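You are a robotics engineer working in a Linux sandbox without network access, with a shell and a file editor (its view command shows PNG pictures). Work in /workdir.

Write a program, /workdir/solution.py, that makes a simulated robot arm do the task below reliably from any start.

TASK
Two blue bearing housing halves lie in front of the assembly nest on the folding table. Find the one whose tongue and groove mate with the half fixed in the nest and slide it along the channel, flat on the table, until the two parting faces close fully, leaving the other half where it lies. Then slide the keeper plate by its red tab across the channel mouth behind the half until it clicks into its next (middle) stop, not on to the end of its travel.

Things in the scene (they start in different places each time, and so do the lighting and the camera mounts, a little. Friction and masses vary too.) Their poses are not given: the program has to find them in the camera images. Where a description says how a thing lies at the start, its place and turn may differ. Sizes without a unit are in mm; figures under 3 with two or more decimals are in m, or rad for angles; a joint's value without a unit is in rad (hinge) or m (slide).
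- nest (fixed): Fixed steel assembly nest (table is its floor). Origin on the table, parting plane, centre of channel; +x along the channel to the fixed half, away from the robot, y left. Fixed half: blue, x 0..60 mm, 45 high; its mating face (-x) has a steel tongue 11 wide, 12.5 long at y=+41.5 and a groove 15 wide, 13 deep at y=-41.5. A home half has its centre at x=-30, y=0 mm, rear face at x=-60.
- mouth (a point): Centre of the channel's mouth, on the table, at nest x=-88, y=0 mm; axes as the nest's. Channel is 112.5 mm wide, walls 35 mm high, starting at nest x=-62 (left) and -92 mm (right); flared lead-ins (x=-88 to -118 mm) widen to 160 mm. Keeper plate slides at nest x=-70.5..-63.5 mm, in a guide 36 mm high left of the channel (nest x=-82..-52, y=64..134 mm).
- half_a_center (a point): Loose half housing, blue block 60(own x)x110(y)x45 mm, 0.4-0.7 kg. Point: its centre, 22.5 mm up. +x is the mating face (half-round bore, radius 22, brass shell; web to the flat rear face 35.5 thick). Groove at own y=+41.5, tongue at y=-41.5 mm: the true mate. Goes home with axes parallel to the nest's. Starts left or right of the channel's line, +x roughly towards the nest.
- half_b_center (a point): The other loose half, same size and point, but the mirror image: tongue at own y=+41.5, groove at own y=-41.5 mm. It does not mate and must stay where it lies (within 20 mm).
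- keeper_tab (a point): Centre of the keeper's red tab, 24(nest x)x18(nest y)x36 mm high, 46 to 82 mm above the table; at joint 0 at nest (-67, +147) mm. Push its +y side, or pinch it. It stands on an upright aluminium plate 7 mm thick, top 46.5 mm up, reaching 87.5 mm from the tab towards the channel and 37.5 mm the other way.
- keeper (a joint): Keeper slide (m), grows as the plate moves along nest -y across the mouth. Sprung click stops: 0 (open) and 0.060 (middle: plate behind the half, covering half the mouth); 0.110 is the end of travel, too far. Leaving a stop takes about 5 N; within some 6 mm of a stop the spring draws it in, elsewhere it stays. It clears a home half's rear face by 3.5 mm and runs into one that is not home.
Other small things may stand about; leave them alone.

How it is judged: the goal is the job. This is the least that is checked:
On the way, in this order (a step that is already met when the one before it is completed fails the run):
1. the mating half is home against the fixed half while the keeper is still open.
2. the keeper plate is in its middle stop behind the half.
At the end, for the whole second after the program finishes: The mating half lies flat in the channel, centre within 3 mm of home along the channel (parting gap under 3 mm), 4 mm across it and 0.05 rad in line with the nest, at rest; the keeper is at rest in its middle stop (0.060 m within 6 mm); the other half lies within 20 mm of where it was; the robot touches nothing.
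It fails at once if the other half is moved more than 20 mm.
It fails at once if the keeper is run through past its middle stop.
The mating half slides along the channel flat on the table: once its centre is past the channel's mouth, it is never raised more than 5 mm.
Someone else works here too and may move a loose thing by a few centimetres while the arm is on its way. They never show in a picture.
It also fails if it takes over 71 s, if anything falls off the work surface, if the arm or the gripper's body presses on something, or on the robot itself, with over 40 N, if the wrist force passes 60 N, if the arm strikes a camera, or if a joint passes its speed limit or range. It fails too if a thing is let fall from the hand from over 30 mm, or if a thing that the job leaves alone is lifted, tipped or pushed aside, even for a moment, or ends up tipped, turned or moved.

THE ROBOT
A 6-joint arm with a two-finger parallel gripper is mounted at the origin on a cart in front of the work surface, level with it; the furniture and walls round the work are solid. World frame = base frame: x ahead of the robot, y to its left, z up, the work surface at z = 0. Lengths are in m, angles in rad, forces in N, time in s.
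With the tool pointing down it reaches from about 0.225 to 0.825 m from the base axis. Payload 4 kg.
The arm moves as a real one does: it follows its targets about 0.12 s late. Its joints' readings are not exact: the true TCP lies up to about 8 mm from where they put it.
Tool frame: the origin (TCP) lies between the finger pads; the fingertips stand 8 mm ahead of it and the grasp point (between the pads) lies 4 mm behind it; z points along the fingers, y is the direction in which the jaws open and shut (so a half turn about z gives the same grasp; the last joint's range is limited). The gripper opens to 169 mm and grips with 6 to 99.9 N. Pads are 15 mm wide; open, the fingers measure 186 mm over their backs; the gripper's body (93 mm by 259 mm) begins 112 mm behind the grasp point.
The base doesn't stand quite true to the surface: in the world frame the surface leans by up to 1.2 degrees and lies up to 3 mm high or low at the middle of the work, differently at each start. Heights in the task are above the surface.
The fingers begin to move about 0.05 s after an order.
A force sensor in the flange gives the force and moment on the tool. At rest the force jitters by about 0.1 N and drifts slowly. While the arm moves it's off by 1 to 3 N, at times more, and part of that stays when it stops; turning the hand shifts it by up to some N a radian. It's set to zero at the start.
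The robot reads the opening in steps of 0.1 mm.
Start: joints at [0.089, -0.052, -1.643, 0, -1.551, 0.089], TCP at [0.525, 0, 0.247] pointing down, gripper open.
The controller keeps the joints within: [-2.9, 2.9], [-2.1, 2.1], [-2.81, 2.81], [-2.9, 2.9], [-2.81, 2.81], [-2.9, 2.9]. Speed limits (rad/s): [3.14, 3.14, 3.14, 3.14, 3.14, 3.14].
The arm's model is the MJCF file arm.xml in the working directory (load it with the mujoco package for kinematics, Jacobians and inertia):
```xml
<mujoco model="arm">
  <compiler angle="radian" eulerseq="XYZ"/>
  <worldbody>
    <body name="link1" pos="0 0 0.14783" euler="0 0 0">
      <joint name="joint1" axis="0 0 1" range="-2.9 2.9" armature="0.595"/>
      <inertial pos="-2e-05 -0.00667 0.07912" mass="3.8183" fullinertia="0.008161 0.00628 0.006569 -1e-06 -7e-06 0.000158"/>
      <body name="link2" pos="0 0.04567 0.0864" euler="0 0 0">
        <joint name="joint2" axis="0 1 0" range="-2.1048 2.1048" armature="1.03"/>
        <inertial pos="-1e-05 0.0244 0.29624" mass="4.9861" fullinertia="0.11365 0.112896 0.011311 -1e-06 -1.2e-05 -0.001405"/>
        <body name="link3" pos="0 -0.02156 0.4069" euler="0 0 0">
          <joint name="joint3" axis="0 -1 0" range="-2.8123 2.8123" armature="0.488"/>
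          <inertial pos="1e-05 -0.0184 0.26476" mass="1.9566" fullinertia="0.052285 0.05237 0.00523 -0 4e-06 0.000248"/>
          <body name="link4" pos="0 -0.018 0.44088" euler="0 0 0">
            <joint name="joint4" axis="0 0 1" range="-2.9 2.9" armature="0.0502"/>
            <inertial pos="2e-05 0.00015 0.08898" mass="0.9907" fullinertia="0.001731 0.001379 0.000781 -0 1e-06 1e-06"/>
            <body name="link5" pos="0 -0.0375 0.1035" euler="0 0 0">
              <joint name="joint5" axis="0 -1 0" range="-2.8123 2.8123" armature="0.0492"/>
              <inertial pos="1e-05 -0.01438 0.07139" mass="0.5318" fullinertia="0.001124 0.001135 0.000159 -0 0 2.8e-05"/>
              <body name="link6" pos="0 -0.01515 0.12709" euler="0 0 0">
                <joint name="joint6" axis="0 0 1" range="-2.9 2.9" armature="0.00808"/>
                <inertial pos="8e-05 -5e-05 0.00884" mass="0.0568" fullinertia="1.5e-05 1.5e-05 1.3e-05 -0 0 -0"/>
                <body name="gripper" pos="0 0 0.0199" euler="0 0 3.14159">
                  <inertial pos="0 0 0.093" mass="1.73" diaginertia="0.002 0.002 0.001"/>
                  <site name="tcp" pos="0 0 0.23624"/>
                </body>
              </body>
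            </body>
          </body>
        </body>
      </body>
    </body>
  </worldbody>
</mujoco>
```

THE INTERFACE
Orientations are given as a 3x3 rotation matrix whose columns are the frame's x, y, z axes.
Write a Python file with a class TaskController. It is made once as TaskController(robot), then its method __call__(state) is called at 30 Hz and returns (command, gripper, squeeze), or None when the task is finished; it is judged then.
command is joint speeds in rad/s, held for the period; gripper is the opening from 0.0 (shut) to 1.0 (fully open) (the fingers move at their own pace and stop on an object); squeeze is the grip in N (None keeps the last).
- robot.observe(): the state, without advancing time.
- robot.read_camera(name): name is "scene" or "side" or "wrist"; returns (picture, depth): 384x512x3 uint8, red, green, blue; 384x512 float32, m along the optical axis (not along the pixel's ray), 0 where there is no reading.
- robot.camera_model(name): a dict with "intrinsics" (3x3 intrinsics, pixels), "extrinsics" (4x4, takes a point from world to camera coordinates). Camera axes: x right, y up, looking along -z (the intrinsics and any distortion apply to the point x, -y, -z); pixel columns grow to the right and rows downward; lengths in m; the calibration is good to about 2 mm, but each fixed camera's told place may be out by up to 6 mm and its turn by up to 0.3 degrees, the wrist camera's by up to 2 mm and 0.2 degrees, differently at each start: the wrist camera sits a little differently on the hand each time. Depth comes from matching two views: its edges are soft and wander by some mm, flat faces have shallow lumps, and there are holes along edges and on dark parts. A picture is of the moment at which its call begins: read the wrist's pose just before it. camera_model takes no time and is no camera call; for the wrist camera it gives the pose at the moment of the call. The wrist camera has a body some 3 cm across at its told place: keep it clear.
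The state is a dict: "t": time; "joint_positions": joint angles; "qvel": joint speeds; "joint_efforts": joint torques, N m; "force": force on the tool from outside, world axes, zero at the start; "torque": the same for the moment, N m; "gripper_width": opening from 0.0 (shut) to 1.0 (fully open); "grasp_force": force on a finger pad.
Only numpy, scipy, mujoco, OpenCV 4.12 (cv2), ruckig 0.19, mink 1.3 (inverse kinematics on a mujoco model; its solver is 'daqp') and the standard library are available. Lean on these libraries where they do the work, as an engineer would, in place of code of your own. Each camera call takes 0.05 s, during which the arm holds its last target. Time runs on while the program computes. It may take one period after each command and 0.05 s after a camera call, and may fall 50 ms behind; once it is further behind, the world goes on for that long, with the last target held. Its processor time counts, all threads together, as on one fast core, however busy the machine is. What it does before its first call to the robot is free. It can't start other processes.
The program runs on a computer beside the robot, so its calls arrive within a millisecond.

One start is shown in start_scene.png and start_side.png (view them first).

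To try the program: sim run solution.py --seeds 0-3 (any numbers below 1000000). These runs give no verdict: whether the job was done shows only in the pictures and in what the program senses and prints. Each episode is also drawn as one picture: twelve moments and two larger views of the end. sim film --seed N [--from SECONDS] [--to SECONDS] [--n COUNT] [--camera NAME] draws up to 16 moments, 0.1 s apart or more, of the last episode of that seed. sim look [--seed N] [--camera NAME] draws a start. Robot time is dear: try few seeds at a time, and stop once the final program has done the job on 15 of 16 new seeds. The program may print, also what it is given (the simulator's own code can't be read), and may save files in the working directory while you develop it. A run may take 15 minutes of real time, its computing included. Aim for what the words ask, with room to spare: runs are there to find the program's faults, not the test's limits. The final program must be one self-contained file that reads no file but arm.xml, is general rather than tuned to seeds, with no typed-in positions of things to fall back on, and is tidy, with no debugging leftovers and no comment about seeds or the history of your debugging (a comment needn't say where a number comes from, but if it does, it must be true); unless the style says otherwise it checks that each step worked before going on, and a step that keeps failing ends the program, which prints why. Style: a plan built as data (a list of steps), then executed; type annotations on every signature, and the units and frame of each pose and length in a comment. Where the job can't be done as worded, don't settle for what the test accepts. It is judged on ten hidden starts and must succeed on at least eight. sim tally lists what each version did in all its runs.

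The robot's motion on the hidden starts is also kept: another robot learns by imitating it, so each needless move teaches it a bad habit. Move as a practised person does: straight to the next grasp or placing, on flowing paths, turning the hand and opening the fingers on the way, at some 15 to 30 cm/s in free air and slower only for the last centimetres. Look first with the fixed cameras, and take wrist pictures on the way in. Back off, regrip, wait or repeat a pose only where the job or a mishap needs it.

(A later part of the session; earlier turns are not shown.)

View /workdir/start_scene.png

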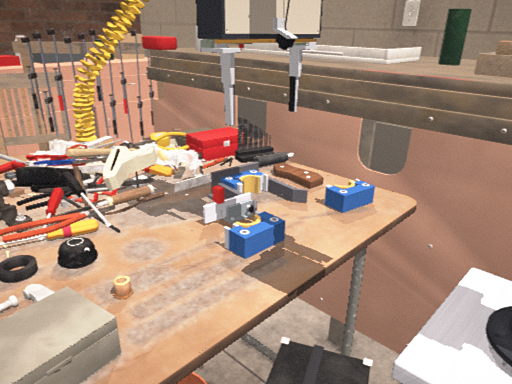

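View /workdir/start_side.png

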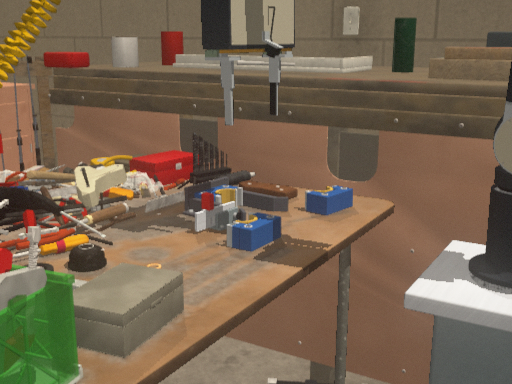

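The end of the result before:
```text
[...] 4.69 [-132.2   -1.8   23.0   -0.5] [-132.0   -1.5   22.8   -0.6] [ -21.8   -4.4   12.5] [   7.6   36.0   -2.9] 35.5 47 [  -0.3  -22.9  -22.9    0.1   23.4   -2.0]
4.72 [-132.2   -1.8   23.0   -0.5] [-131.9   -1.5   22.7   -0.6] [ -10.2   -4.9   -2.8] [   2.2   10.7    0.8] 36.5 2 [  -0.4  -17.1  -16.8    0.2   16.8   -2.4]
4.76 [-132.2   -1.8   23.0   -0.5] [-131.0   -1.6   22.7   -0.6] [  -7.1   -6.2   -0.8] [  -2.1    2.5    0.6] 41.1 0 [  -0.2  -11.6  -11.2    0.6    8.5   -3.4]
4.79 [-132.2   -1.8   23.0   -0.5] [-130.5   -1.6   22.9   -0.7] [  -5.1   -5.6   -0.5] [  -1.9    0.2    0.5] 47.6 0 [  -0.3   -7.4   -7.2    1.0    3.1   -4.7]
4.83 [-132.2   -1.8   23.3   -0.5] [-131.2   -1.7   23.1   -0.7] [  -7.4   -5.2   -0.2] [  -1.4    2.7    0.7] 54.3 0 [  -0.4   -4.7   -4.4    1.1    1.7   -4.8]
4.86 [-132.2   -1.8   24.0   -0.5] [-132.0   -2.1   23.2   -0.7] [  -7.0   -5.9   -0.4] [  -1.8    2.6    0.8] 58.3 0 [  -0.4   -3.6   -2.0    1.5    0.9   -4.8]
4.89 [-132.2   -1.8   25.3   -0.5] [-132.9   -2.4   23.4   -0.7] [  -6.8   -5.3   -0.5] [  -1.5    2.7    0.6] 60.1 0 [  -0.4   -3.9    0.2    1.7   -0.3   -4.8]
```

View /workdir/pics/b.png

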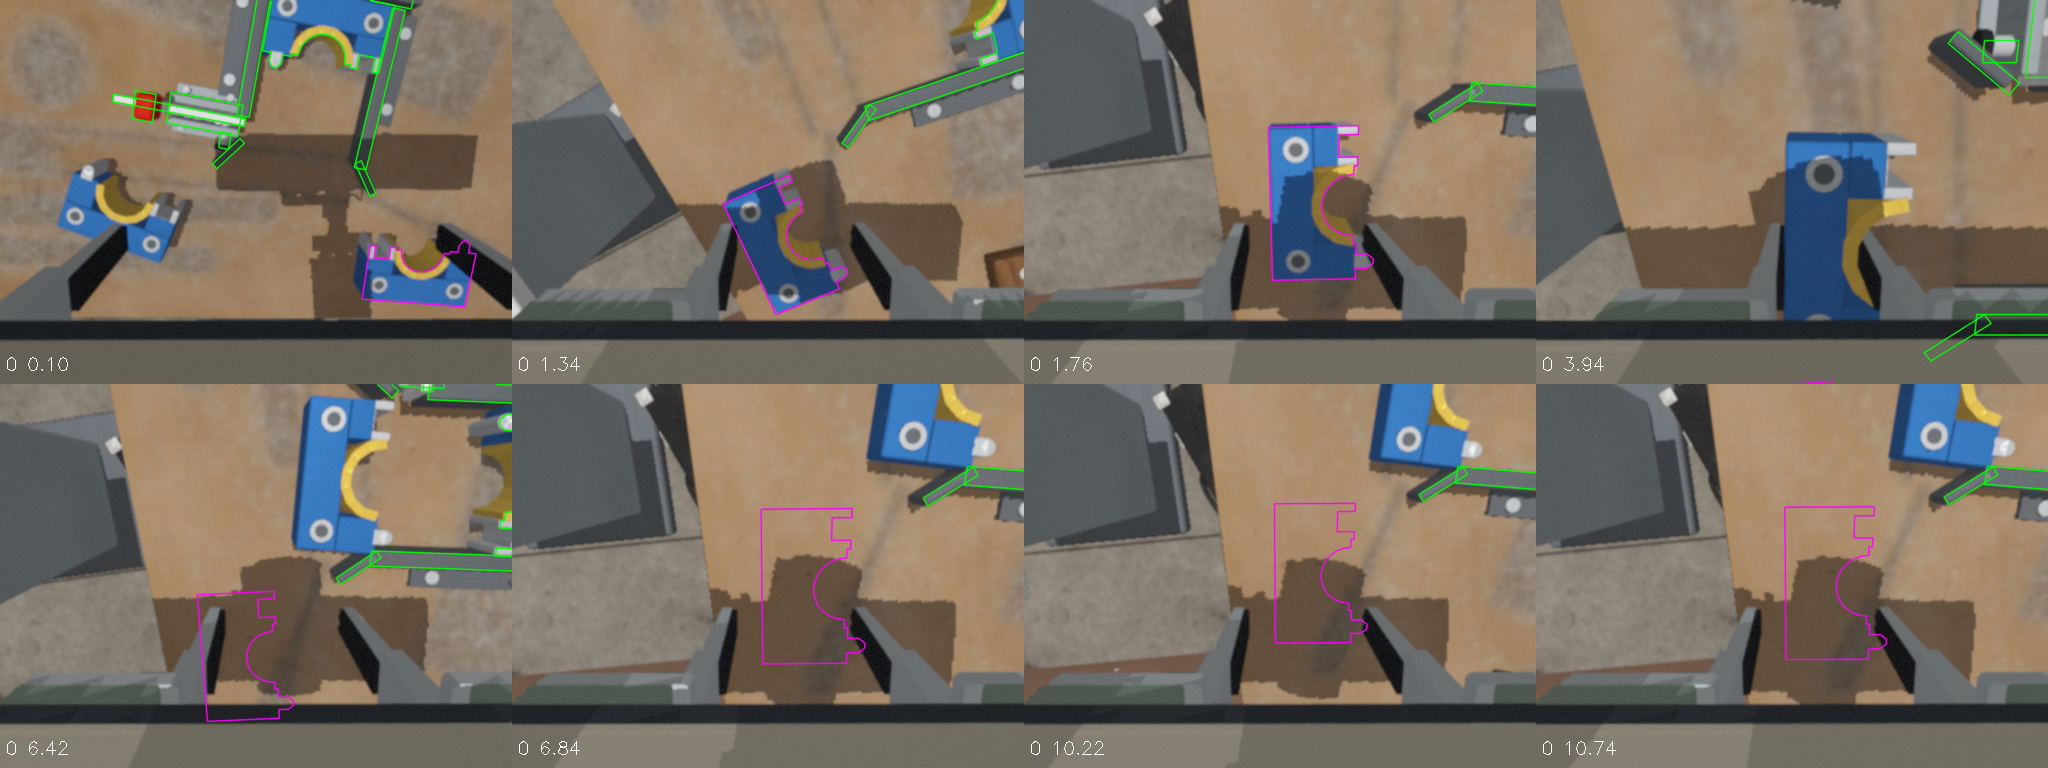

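```bash
cd /workdir; cat > dev/id.py <<'E'
import sys;sys.path.insert(0,'dev')
from plot import *
from scipy.optimize import nnls
np.set_printoptions(precision=3,suppress=True,linewidth=200)
d,L,t,G,H,F=load(0)
Q=np.array([l['q'] for l in L]);M=np.array([l['st']['joint_positions'] for l in L])
ts=np.c_[t[1:]-1/30,t[1:]-1e-6].ravel();Qs=np.stack([np.vstack([Q[:1],Q[:-2]]),Q[:-1]],1).reshape(-1,6)
k=(t>.3)&((t<2.6)|(t>5))
lags=np.arange(0,.36,.02)
for j in (0,1,2,4,5):
    A=np.array([np.interp(t[k]-l,ts,Qs[:,j]) for l in lags]).T
    w=nnls(np.c_[A,np.ones(k.sum()),-np.ones(k.sum())],M[k,j])[0];print(j,w[:-2],(w[:-2]*lags).sum(),np.std(A@w[:-2]-M[k,j])*1e3)
for ls in ([.12],[.13],[.14],[.08,.17],[.07,.12,.19],[.08,.13,.19],[.08,.12,.16]):
    print(ls,np.array([np.std(np.mean([np.interp(t[k]-l,ts,Qs[:,j]) for l in ls],0)-M[k,j])*1e3 for j in range(6)]))
# outline scatter in nest frame
from p2 import R
im=np.full((1100,1500,3),255,np.uint8)
def px(p):return np.c_[(200-p[:,1]*1e3)*5,(80-p[:,0]*1e3)*5].astype(np.int32)
for kk in range(6):
    dd=pickle.load(open(f'data/g{kk}.pkl','rb'));r=R(dd);T=S.table_frame(S.View(r,'wrist',np.eye(4)).surface)
    n,_=S.rough_layout(S.View(r,'scene',T));v=S.View(r,'wrist',T);v.hide_hand(np.array([.525,0,.247,np.pi/2]),.169);N=S.find_nest(v,n)
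    c=v.outlines(S.NEST.levels);D=np.array([S.NEST.distance(N,xy,i) for i,xy in enumerate(c)]);p=c[D.argmin(0),np.arange(c.shape[1])]
    for q in px(S.to_frame(N,p)):cv2.circle(im,tuple(map(int,q)),1,(200,100,0),-1)
for o,h in S.nest_prisms():cv2.polylines(im,[px(o/1e3)],True,(0,0,255),1)
cv2.imwrite('pics/a.png',im)
E
python dev/id.py
```

View /workdir/pics/a.png

```text
0 [0.061 0.022 0.    0.    0.366 0.    0.33  0.    0.123 0.    0.    0.1   0.    0.    0.    0.    0.    0.   ] 0.11115229298799184 0.7317316735106526
1 [0.    0.    0.    0.312 0.    0.33  0.    0.132 0.106 0.    0.05  0.    0.037 0.    0.031 0.    0.001 0.005] 0.11673940725630548 0.6944495859942269
2 [0.    0.    0.    0.229 0.    0.408 0.    0.152 0.106 0.05  0.    0.    0.    0.    0.    0.    0.    0.058] 0.12137727470572868 0.8598257581015378
4 [0.    0.    0.    0.424 0.    0.246 0.    0.159 0.031 0.    0.038 0.    0.017 0.    0.025 0.    0.    0.062] 0.11707611239851248 1.1938802455195614
5 [0.    0.    0.162 0.113 0.27  0.    0.228 0.    0.047 0.054 0.    0.071 0.    0.    0.013 0.012 0.031 0.   ] 0.11233441280728393 0.7765250605662004
[0.12] [1.426 1.124 1.461 0.72  2.783 4.762]
[0.13] [2.327 1.818 2.144 0.722 4.114 8.201]
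[0.14] [ 3.308  2.729  3.506  0.725  5.892 11.951]
[0.08, 0.17] [1.675 1.204 1.284 0.718 2.736 5.548]
[0.07, 0.12, 0.19] [1.798 1.313 1.394 0.717 2.899 6.059]
[0.08, 0.13, 0.19] [2.47  1.942 2.298 0.72  4.196 8.776]
[0.08, 0.12, 0.16] [1.242 0.93  1.163 0.718 2.321 3.997]
```

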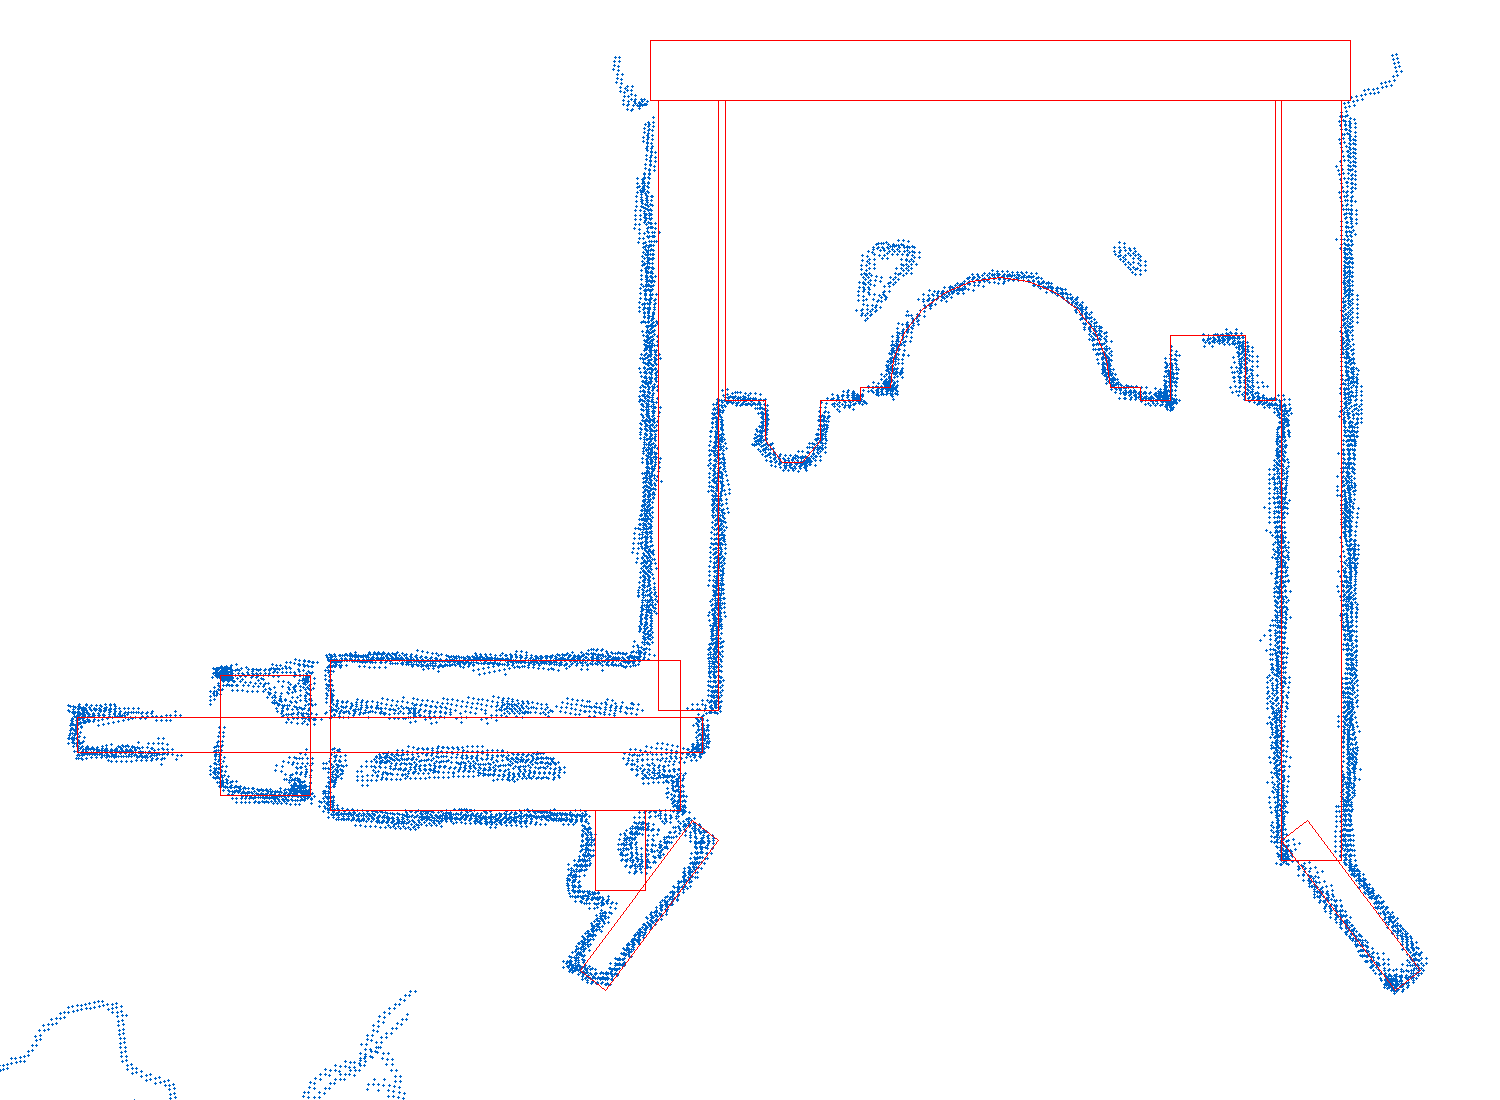

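```bash
cd /workdir; python - <<'E'
s=open('solution.py').read()
s=s[:s.index('# ------------------------------------------------------------------------------------ motion')]
def rep(a,b):
    global s
    assert a in s,a
    s=s.replace(a,b)
rep("[(-88, 56.25), (-118, 79), (-114, 84), (-84, 61.5)]","[(-87.5, 57.2), (-117.5, 79.7), (-113.5, 85.2), (-83.5, 62.7)]")
rep("box(60, 72, -70, 70)","box(60, 72, -77, 77)")
rep("56.25, 68.25)","56.25, 69.5)");rep("-68.25, -56.25","-69.5, -56.25")
rep("(box(-98, -82, 71, 81), 26),  # click-stop plunger","(box(-92, -82, 72, 82), 26),  # click-stop plunger\n        (box(-99, -92, 69, 85), 26),  # its knob")
rep("from dataclasses import dataclass\nfrom pathlib import Path\n","from collections import deque\nfrom dataclasses import dataclass\n")
rep("ENTRY_X = -0.140  # centre of a half whose face is just between the lead-ins, nest frame","ENTRY_X = -0.155  # centre of a half lined up just outside the lead-ins, nest frame")
rep("OVER_HALF_Z = 0.066","OVER_HALF_Z = 0.062")
rep("OVER_TAB_Z = 0.110","OVER_TAB_Z = 0.120\nCLEAR_Z = 0.140")
a=s.index("TABLE_PRESS =");b=s.index("MAX_TRIES")
s=s[:a]+'''TABLE_PRESS = 1.0  # on top of its weight, keeps a sliding half down
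SEAT_FORCE = 12.0  # shows that the parting faces are closed
BUMP_FORCE = 10.0  # stops a move in free air
JAM_FORCE = 22.0  # stops a slide

# Speeds along a path, m/s.
AIR_SPEED = 0.26
NEAR_SPEED = 0.10
TABLE_SPEED = 0.16
CHANNEL_SPEED = 0.06
KEEPER_SPEED = 0.06
SEAT_SPEED = 0.02

'''+s[b:]
rep('''    blue = thinned(view.blue(), 3000)
    pose = guess
    for reach in (0.040, 0.020):  # m''','''    blue = thinned(view.blue(), 3000)
    pose = guess
    for reach in (0.040, 0.030, 0.015):  # m''')
s+='''# ------------------------------------------------------------------------------------ motion

def spline(controls: Sequence[Array]) -> Array:
    """Poses along the smooth curve that runs from the first control pose to the last."""
    degree = min(2, len(controls) - 1)
    knots = np.r_[[0] * degree, np.linspace(0, 1, len(controls) - degree + 1), [1] * degree]
    return BSpline(knots, np.array(controls), degree)(np.linspace(0, 1, 120))


def plan_slide(half: Array, nest: Array, other: Array) -> Array:
    """Planar poses of a half on a short curve to the entry, clear of the nest and the other half."""
    outline = half_outline(-1) / 1000
    rim = np.vstack([np.linspace(a, b, int(np.linalg.norm(b - a) / 0.008) + 1, endpoint=False)
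                     for a, b in zip(outline, np.roll(outline, -1, 0))])  # m, half frame
    x, y = to_frame(nest, half[:2])
    options = []
    for back in ENTRY_X - np.arange(0.025, 0.1, 0.010):  # m, nest x at which the curve turns in
        for swing in (0.5, 1.0):
            poses = spline([half,
                            np.r_[from_frame(nest, (min(x, back), swing * y)), (half[2] + nest[2]) / 2],
                            on_channel(nest, back), on_channel(nest, ENTRY_X)])
            swept = np.vstack([from_frame(pose, rim) for pose in poses[5::6]])
            gap = min(NEST.distance(nest, swept).min(), MIRROR.distance(other, swept).min())
            length = np.linalg.norm(np.diff(poses[:, :2], axis=0), axis=1).sum()
            options.append((length + 20 * max(0.015 - gap, 0), gap, poses))
    _, gap, poses = min(options, key=lambda option: option[0])
    if gap < 0.002:
        raise StepFailed("there is no free way for the half to the channel's mouth")
    return poses


class Move:
    """Times a path of hand poses, and blends in corrections to it while it is under way."""

    TURN_RADIUS = 0.11  # m of path that a rad of yaw counts as

    def __init__(self, poses: Array, speed: float, slow: Sequence[tuple[float, float]] = ()) -> None:
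        """speed is in m/s; slow lists (m before the path's end, m/s from there on) in order."""
        steps = np.linalg.norm(np.diff(poses, axis=0) * [1, 1, 1, self.TURN_RADIUS], axis=1)
        self.poses, self.stations = poses, np.r_[0, np.cumsum(steps)]
        self.length = self.stations[-1]  # m
        self.legs = [(self.length, speed), *slow, (0.0, 0.0)]
        while len(self.legs) > 2 and self.length - self.legs[1][0] < 0.015:  # no room for a run-up
            self.legs.pop(0)
        self.stop_short = 0.0  # m before the end at which to halt for now
        self.correction = np.zeros(4)  # added to the path's hand poses
        self.done = False
        self.timer = ruckig.Ruckig(5, PERIOD)  # the distance along the path, then the correction
        self.now, self.next = ruckig.InputParameter(5), ruckig.OutputParameter(5)
        self.now.synchronization = ruckig.Synchronization.No
        self.now.max_acceleration = [0.8, 0.6, 0.6, 0.6, 5.0]
        self.now.max_jerk = [7.0, 7.0, 7.0, 7.0, 40.0]

    @property
    def remaining(self) -> float:
        """The length of path (m) still ahead."""
        return self.length - self.now.current_position[0]

    @property
    def pending(self) -> float:
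        """How far (m) the fingers have yet to shift to take up the correction."""
        left = self.correction - self.now.current_position[1:]
        return float(np.linalg.norm(left * [1, 1, 1, WORK_OPENING / 2]))

    def advance(self) -> Array:
        """The hand pose one period on."""
        while len(self.legs) > 2 and self.remaining <= self.legs[1][0] + self.legs[1][1] * PERIOD:
            self.legs.pop(0)
        (_, speed), (short, end_speed) = self.legs[:2]
        if self.stop_short > short:
            short, end_speed = self.stop_short, 0.0
        self.now.max_velocity = [speed, 0.15, 0.15, 0.15, 1.0]
        self.now.target_position = [max(self.length - short, 0.0), *self.correction]
        self.now.target_velocity = [end_speed, 0, 0, 0, 0]
        arrived = self.timer.update(self.now, self.next) == ruckig.Result.Finished
        self.next.pass_to_input(self.now)
        self.done = arrived and short == 0
        station, *correction = self.now.current_position
        return np.array([np.interp(station, self.stations, axis) for axis in self.poses.T]) + correction


class Arm:
    """Turns hand poses into joint speeds, and gives the readings in the table frame.

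    The joints give under load, so a slow outer loop trims the target until the measured pose
    follows the goal. Along a chosen hand axis the trim can follow a force instead, or be held.
    """

    JOINT_SPEED = 2.6  # rad/s
    LAGS = (0.075, 0.115, 0.160)  # s; the arm is about at the mean of its targets of that long ago
    TRIM_GAIN = 3.5  # 1/s
    ADMITTANCE = 0.0007  # m/s per N
    FORCE_SLACK = np.array([2.0, 2.0, 0.5])  # N left alone along the jaws, across them and upward

    def __init__(self) -> None:
        model = mujoco.MjModel.from_xml_path("arm.xml")
        self.commanded = mink.Configuration(model)
        self.measured = mink.Configuration(model)
        self.task = mink.FrameTask("tcp", "site", position_cost=1.0, orientation_cost=0.3)
        self.limits = [mink.ConfigurationLimit(model, min_distance_from_limits=0.03)]
        self.state: dict[str, Any] = {}
        self.table = np.eye(4)  # pose of the table frame in the world
        self.goal = np.zeros(4)  # the hand pose last asked for
        self.history: deque[Array] = deque(maxlen=24)  # (time, *goal)
        self.trim = np.zeros(6)  # m and rotation vector (rad), table frame
        self.modes = ("place", "place", "place")  # per hand axis: "place", "force" or "hold"
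        self.press = 0.0  # N, downward, kept in "force" mode
        self.force_zero = np.zeros(3)  # N, world
        self.torque_zero = np.zeros(3)  # N m, world
        self.opening = FULL_OPENING  # m, commanded
        self.squeeze = WEB_SQUEEZE  # N

    def sense(self, state: dict[str, Any]) -> None:
        """Take in the robot's latest state."""
        if not self.state:
            self.commanded.update(state["joint_positions"])
        self.state = state
        self.measured.update(state["joint_positions"])

    def set_table(self, table: Array) -> None:
        """Work from now on in the table frame at this 4x4 world pose; the arm must be at rest."""
        self.table = table
        self.rebase()

    def rebase(self) -> None:
        """Make the measured pose the goal without moving the target; the arm must be at rest."""
        self.goal = self.hand
        self.history.clear()
        target = self.tool(self.commanded)
        turn = Rotation.from_matrix(target[:3, :3] @ self.upright(self.goal[3]).T)
        self.trim = np.r_[target[:3, 3] - self.goal[:3], turn.as_rotvec()]

    @staticmethod
    def upright(yaw: float) -> Array:
        """The tool's axes (table frame) with the fingers down and the camera left of the jaw line."""
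        c, s = np.cos(yaw), np.sin(yaw)
        return np.array([[-s, c, 0], [c, s, 0], [0, 0, -1]])

    def tool(self, joints: mink.Configuration) -> Array:
        """The 4x4 pose of the tool in the table frame."""
        return np.linalg.solve(self.table, joints.get_transform_frame_to_world("tcp", "site").as_matrix())

    @property
    def hand(self) -> Array:
        """The measured hand pose."""
        tool = self.tool(self.measured)
        return np.r_[tool[:3, 3], np.arctan2(tool[1, 1], tool[0, 1])]

    @property
    def width(self) -> float:
        """The measured opening, m."""
        return self.state["gripper_width"] * FULL_OPENING

    @property
    def force(self) -> Array:
        """The force on the tool (N) along the jaws' line, to the left of it, and upward."""
        force = (self.state["force"] - self.force_zero) @ self.table[:3, :3]
        return np.r_[force[:2] @ rot2(self.goal[3]), force[2]]

    @property
    def twist(self) -> float:
        """The moment on the tool about the table's normal, N m."""
        return float((self.state["torque"] - self.torque_zero) @ self.table[:3, 2])

    def zero_force(self) -> None:
        """Count force and moment from the present reading."""
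        self.force_zero, self.torque_zero = np.array(self.state["force"]), np.array(self.state["torque"])

    def update_trim(self) -> None:
        """Integrate the pose error, or the force error on the axes in "force" mode."""
        times, *goals = np.array(self.history).T
        due = np.array([np.interp(self.state["t"] - np.array(self.LAGS), times, g).mean() for g in goals])
        tool = self.tool(self.measured)
        axes = Rotation.from_euler("z", due[3]).as_matrix()
        miss = np.clip((due[:3] - tool[:3, 3]) @ axes, -0.004, 0.004)
        turn = Rotation.from_matrix(self.upright(due[3]) @ tool[:3, :3].T).as_rotvec()
        excess = self.force - [0, 0, self.press]
        excess -= np.clip(excess, -self.FORCE_SLACK, self.FORCE_SLACK)
        rates = {"place": self.TRIM_GAIN * miss, "force": self.ADMITTANCE * excess, "hold": np.zeros(3)}
        self.trim[:3] += axes @ [rates[mode][i] for i, mode in enumerate(self.modes)] * PERIOD
        self.trim[3:] += self.TRIM_GAIN * np.clip(turn, -0.015, 0.015) * PERIOD
        self.trim = np.clip(self.trim, [-0.015] * 3 + [-0.04] * 3, [0.015] * 3 + [0.04] * 3)

    def go(self, goal: Array) -> Command:
        """The command that brings the arm's target to a hand pose in one period."""
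        now = self.state["t"]
        self.history.extend([np.r_[now + 1e-4, self.goal], np.r_[now + PERIOD - 1e-4, goal]])
        self.goal = np.array(goal)
        self.update_trim()
        tool = np.eye(4)
        tool[:3, :3] = Rotation.from_rotvec(self.trim[3:]).as_matrix() @ self.upright(goal[3])
        tool[:3, 3] = goal[:3] + self.trim[:3]
        self.task.set_target(mink.SE3.from_matrix(self.table @ tool))
        before = self.commanded.q
        for _ in range(2):
            step = mink.solve_ik(self.commanded, [self.task], PERIOD, "daqp", 1e-6, limits=self.limits)
            self.commanded.integrate_inplace(step, PERIOD)
        speeds = (self.commanded.q - before) / PERIOD
        speeds /= max(1.0, np.abs(speeds).max() / self.JOINT_SPEED)
        self.commanded.update(before + speeds * PERIOD)
        return speeds, self.opening / FULL_OPENING, self.squeeze

    def halt(self) -> Command:
        """The command that pulls the target back to where the hand is, to unload a contact."""
        self.history.clear()
        self.goal = self.hand
        self.trim[:2] = 0
        return self.go(self.goal)


# -------------------------------------------------------------------------------------- task

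@dataclass(frozen=True)
class Step:
    """One entry of the plan. Its action raises StepFailed unless it senses the right result."""

    name: str
    action: Callable[[], Routine]
    recovery: Callable[[], Routine]  # run after a failure
    retry_from: str  # the step at which to pick up after the recovery


class TaskController:
    """Runs the plan, one command a call."""

    def __init__(self, robot: Any) -> None:
        cv2.setNumThreads(1)
        self.robot = robot
        self.arm = Arm()
        self.nest = np.zeros(3)  # planar pose
        self.half = np.zeros(3)  # planar pose of the mate
        self.other = np.zeros(3)  # planar pose of its mirror image
        self.grip = np.array([WEB_X, 0.0])  # m, where the TCP holds the mate, half frame
        self.tab = TAB_OPEN  # m, nest frame
        self.routine = self.execute([
            Step("survey", self.survey, self.pause, "survey"),
            Step("reach the half", self.reach_half, self.clear_hand, "reach the half"),
            Step("grip the half", self.grip_half, self.clear_hand, "reach the half"),
            Step("slide the half home", self.slide_half, self.back_off, "slide the half home"),
            Step("reach the tab", self.reach_tab, self.clear_hand, "reach the tab"),
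            Step("pinch the tab", self.pinch_tab, self.clear_hand, "reach the tab"),
            Step("slide the keeper", self.slide_keeper, self.clear_hand, "reach the half"),
            Step("withdraw and inspect", self.inspect, self.pause, "reach the tab"),
        ])

    def __call__(self, state: dict[str, Any]) -> Command | None:
        self.arm.sense(state)
        return next(self.routine, None)

    def execute(self, plan: list[Step]) -> Routine:
        """Carry out the steps in order; after a failure recover and retry, or give up."""
        names = [step.name for step in plan]
        failures = dict.fromkeys(names, 0)
        index = 0
        while index < len(plan):
            step = plan[index]
            try:
                yield from step.action()
                index += 1
            except StepFailed as reason:
                failures[step.name] += 1
                print(f"'{step.name}' failed at {self.arm.state['t']:.1f} s: {reason}")
                if failures[step.name] >= MAX_TRIES:
                    print(f"Giving up: '{step.name}' failed {MAX_TRIES} times.")
                    yield from self.clear_hand()
                    return
                yield from step.recovery()
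                index = names.index(step.retry_from)
        print("Done: the half is home and the keeper is in its middle stop.")

    # Helpers.

    def look(self) -> View:
        """A wrist picture without the gripper in it."""
        self.arm.sense(self.robot.observe())
        view = View(self.robot, "wrist", self.arm.table)
        view.hide_hand(self.arm.hand, self.arm.width)
        return view

    def guard(self, limit: float, what: str) -> None:
        """Fail the step if the force on the tool is over the limit (N)."""
        force = np.linalg.norm(self.arm.force)
        if force > limit:
            raise StepFailed(f"{what} ({force:.0f} N)")

    def held_half(self) -> Array:
        """The planar pose of the half in the hand."""
        hand = self.arm.hand[[0, 1, 3]]
        return np.r_[from_frame(hand, -self.grip), hand[2]]

    def half_x(self) -> float:
        """How far along the channel the mate's centre is (m, nest frame)."""
        return float(to_frame(self.nest, self.half[:2])[0])

    def entered(self) -> bool:
        """Whether the mate is on the channel's line, at the entry or further in."""
        x, y = to_frame(self.nest, self.half[:2])
        return bool(x > ENTRY_X - 0.010 and abs(y) < 0.015)

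    def travel(self, move: Move) -> Routine:
        """Run a move to its end."""
        while not move.done:
            yield self.arm.go(move.advance())

    def pinch(self, thickness: float, squeeze: float) -> Routine:
        """Close the fingers with squeeze (N) on what should be thickness (m) thick."""
        arm = self.arm
        arm.opening, arm.squeeze = 0.0, squeeze
        previous = np.inf
        for _ in range(30):
            yield arm.go(arm.goal)
            if arm.state["grasp_force"] > 0.6 * squeeze and previous - arm.width < 0.0005:
                break
            previous = arm.width
        if abs(arm.width - thickness) > 0.004:
            raise StepFailed(f"the fingers closed to {arm.width * 1000:.1f} mm, not {thickness * 1000:.1f}")
        arm.rebase()

    def let_go(self) -> Routine:
        """Open the fingers until they are off what they held."""
        arm = self.arm
        free = min(arm.width + 0.008, WORK_OPENING - 0.002)  # m
        arm.opening = WORK_OPENING
        arm.modes = ("hold", "hold", "hold")
        for _ in range(30):
            if arm.width >= free:
                break
            yield arm.go(arm.goal)
        arm.modes = ("place", "place", "place")

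    def rise(self) -> Routine:
        """Let go, and go straight up until the fingers are above everything."""
        yield from self.let_go()
        start = self.arm.goal
        if start[2] < CLEAR_Z - 0.005:
            yield from self.travel(Move(spline([start, at_height(start, CLEAR_Z)]), AIR_SPEED))

    # Recoveries.

    def pause(self) -> Routine:
        """Stand still for a moment."""
        for _ in range(6):
            yield np.zeros(6), self.arm.opening / FULL_OPENING, self.arm.squeeze

    def clear_hand(self) -> Routine:
        """Take any load off the arm, let go and rise."""
        if self.arm.history:
            yield self.arm.halt()
            yield from self.rise()

    def back_off(self) -> Routine:
        """Draw a jammed half back a little, and aim away from the corner that caught."""
        arm = self.arm
        aside = -0.0015 * np.sign(arm.twist)  # m; a catch on the right twists the hand clockwise
        self.nest[:2] = from_frame(self.nest, (0, aside))
        arm.modes = ("place", "place", "force")
        yield arm.halt()
        back = hand_at(self.held_half(), self.grip + (-0.008, 0), arm.goal[2])
        if self.entered():
            back = hand_at(on_channel(self.nest, self.half_x() - 0.008), self.grip, arm.goal[2])
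        yield from self.travel(Move(spline([arm.goal, back]), CHANNEL_SPEED))
        for _ in range(6):
            yield arm.go(arm.goal)
        self.half = self.held_half()

    # Steps.

    def survey(self) -> Routine:
        """Find the table, the nest and both halves, and decide which half is the mate."""
        arm = self.arm
        try:
            nest, halves = rough_layout(View(self.robot, "scene", arm.table))
        except StepFailed:
            nest, halves = rough_layout(View(self.robot, "side", arm.table))
        arm.set_table(table_frame(View(self.robot, "wrist", np.eye(4)).surface))
        view = self.look()
        self.nest = find_nest(view, nest)
        (first, first_vote), (second, second_vote) = [find_half(view, h) or (h, 0) for h in halves]
        self.half, self.other = (first, second) if first_vote >= second_vote else (second, first)
        yield arm.go(arm.goal)

    def reach_half(self) -> Routine:
        """Swing down astride the half's web, following the half in wrist pictures on the way."""
        arm = self.arm
        arm.opening = WORK_OPENING
        self.grip = np.array([WEB_X, 0.0])
        aim = hand_at(self.half, self.grip, WEB_GRIP_Z)
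        controls = [arm.goal, at_height(aim, CLEAR_Z), at_height(aim, 0.080), aim]
        move = Move(spline(controls), AIR_SPEED, [(0.055, NEAR_SPEED)])
        looks = [] if self.entered() else [0.150, 0.058]  # m of path left
        arm.zero_force()
        while not move.done:
            if looks and move.remaining < looks[0]:
                looks.pop(0)
                self.track_half(needed=not looks)
                move.correction = hand_at(self.half, self.grip, WEB_GRIP_Z) - aim
                arm.zero_force()
            move.stop_short = OVER_HALF_Z - WEB_GRIP_Z if move.pending > 0.005 else 0.0
            if not looks:
                self.guard(BUMP_FORCE, "the fingers met something on the way down")
            yield arm.go(move.advance())

    def track_half(self, needed: bool) -> None:
        """Update the mate's pose from a wrist picture, and check that it is the mate."""
        found = find_half(self.look(), self.half)
        if found:
            print('track', (found[0]-self.half)*1000, found[1]) #DBG
            self.half, vote = found
            if vote < -30:
                self.half, self.other = self.other, self.half
                raise StepFailed("from close by, this half is the mirror image")
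        elif needed:
            raise StepFailed("the half is not under the hand")

    def grip_half(self) -> Routine:
        """Pinch the web."""
        yield from self.pinch(WEB_THICKNESS, WEB_SQUEEZE)
        self.arm.zero_force()
        self.half = self.held_half()

    def slide_half(self) -> Routine:
        """Slide the half over the table, in at the mouth and up against the fixed half."""
        arm = self.arm
        overrun = 0.008  # m past home that the path leads, so that it ends in contact
        to_entry = HOME_X + overrun - ENTRY_X  # m of path left at the entry
        lined_up = self.entered()
        route = [self.half] if lined_up else list(plan_slide(self.half, self.nest, self.other))
        route.append(on_channel(self.nest, HOME_X + overrun))
        poses = np.array([hand_at(pose, self.grip, arm.goal[2]) for pose in route])
        move = Move(poses, TABLE_SPEED, [(to_entry, CHANNEL_SPEED), (overrun + 0.002, SEAT_SPEED)])
        arm.press = TABLE_PRESS
        progress: deque[float] = deque(maxlen=4)  # the half's latest nest x, m
        while True:
            if not lined_up and move.remaining < to_entry - 0.006:
                lined_up = True
                self.sight_mouth()
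                move.correction = hand_at(on_channel(self.nest, HOME_X + overrun), self.grip, poses[-1, 2]) - poses[-1]
            self.half = self.held_half()
            progress.append(self.half_x())
            gap = HOME_X - progress[-1]
            stalled = len(progress) == 4 and progress[-1] - progress[0] < 0.001
            if gap < 0.0025 and stalled and -arm.force[0] > SEAT_FORCE:
                break
            self.guard(JAM_FORCE, f"the half jammed {gap * 1000:.0f} mm from home")
            if move.done and stalled:
                raise StepFailed(f"the half is not pressed home ({gap * 1000:.0f} mm to go)")
            if abs(arm.width - WEB_THICKNESS) > 0.004:
                raise StepFailed("the half is no longer in the grip")
            between_walls = progress[-1] > -0.116
            may_yield = arm.hand[2] < poses[0, 2] + 0.0015 or arm.force[2] < arm.press
            arm.modes = ("hold" if between_walls else "place", "force" if between_walls else "place",
                         "force" if may_yield and gap > 0.002 else "hold")
            yield arm.go(move.advance())
        print('seat', to_frame(self.nest, self.half[:2])*1000, arm.force) #DBG
        self.nest[:2] = from_frame(self.nest, (-gap, 0))  # touch tells the nest's x better than sight

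    def sight_mouth(self) -> None:
        """Measure the mouth and the held half in one picture, so that the camera's errors cancel."""
        view = self.look()
        held = self.held_half()
        nest = match(NEST, view.outlines(NEST.levels), self.nest, yaw_weight=5.0)
        half = match(MATE, view.outlines(MATE.levels), held, yaw_weight=5.0)
        print('mouth', to_frame(self.nest, nest.pose[:2])*1000, nest.support, len(nest.misses), to_frame(held, half.pose[:2])*1000, half.support, len(half.misses)) #DBG
        if nest.support > 150 and half.support > 150:
            offset = to_frame(held, half.pose[:2])  # m, half frame; along x it is the camera's error
            self.nest = np.r_[from_frame(nest.pose, (-offset[0], 0)), self.nest[2]]
            self.grip = self.grip - (0, offset[1])

    def reach_tab(self) -> Routine:
        """Let go, and arch over the nest to stand astride the tab."""
        arm = self.arm
        yield from self.let_go()
        start, aim = arm.goal, hand_at(self.nest, self.tab, TAB_GRIP_Z)
        controls = [start, at_height(start, OVER_TAB_Z - 0.02), at_height(aim, OVER_TAB_Z), aim]
        move = Move(spline(controls), AIR_SPEED)
        arm.zero_force()
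        while not move.done:
            if move.remaining < 0.05:
                self.guard(BUMP_FORCE + 5, "the fingers met something at the tab")
            yield arm.go(move.advance())

    def pinch_tab(self) -> Routine:
        """Pinch the tab."""
        yield from self.pinch(TAB_THICKNESS, TAB_SQUEEZE)

    def slide_keeper(self) -> Routine:
        """Carry the tab to the middle stop."""
        arm = self.arm
        stroke = self.tab[1] - (TAB_OPEN[1] - KEEPER_STROKE)  # m
        start = arm.goal
        end = start + np.r_[rot2(self.nest[2]) @ (0, -stroke), 0, 0]
        move = Move(spline([start, end]), KEEPER_SPEED)
        arm.press, arm.modes = 0.0, ("force", "place", "force")
        for _ in range(90):
            self.guard(JAM_FORCE, "the keeper jammed")
            if move.done and abs(to_frame(end[[0, 1, 3]], arm.hand[:2])[1]) < 0.0015:
                return
            yield arm.go(move.advance())
        raise StepFailed("the keeper did not reach its middle stop")

    def inspect(self) -> Routine:
        """Let go, rise clear and check the keeper in a wrist picture."""
        yield from self.rise()
        self.tab = np.array([TAB_OPEN[0], find_tab(self.look(), self.nest)[1]])
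        travel = TAB_OPEN[1] - self.tab[1]
        print('keeper', travel) #DBG
        if abs(travel - KEEPER_STROKE) > 0.006:
            raise StepFailed(f"the keeper stands at {travel * 1000:.0f} mm")
'''
rep('''def box(x0''','''def at_height(hand: Array, z: float) -> Array:
    """The hand pose straight above or below another, at height z (m)."""
    return np.r_[hand[:2], z, hand[3]]


def on_channel(nest: Array, x: float) -> Array:
    """The planar pose of a half in line with the channel, its centre at nest x (m)."""
    return np.r_[from_frame(nest, (x, 0)), nest[2]]


def box(x0''')
open('solution.py','w').write(s)
E
sim run dev/wrap.py --seeds 0; python dev/plot.py 1;python dev/pics.py 1
```

View /workdir/pics/a.png

View /workdir/pics/b.png

```text
seed 0: ran (24.89 s, 0.06 s of it while the program computed)
  peaks (forces smoothed over 0.04 s; joint_speed as a share of its limit): {'wrist_N': 23.64, 'joint_speed': 0.55}
  printed:
    track [-1.4358  0.0048 -1.1741] 144
    track [-0.0913  0.052  -8.8338] 105
    mouth [-1.3689  1.2448] 681 681 [0.0091 0.1199] 685 685
    seat [-29.2267  -0.5803] [-13.298    1.6728   7.0102]
    'slide the keeper' failed at 8.8 s: the keeper jammed (22 N)
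    seat [-29.7321  -0.7348] [-13.1946  -0.6844  16.1509]
    'slide the keeper' failed at 14.7 s: the keeper jammed (22 N)
    'grip the half' failed at 17.5 s: the fingers closed to 42.5 mm, not 35.5
    'grip the half' failed at 20.0 s: the fingers closed to 42.7 mm, not 35.5
    'grip the half' failed at 22.5 s: the fingers closed to 42.8 mm, not 35.5
    Giving up: 'grip the half' failed 3 times.
    log 1
seed 0 drawn, picture: /workdir/pics/film_8_0.png
1 run
```

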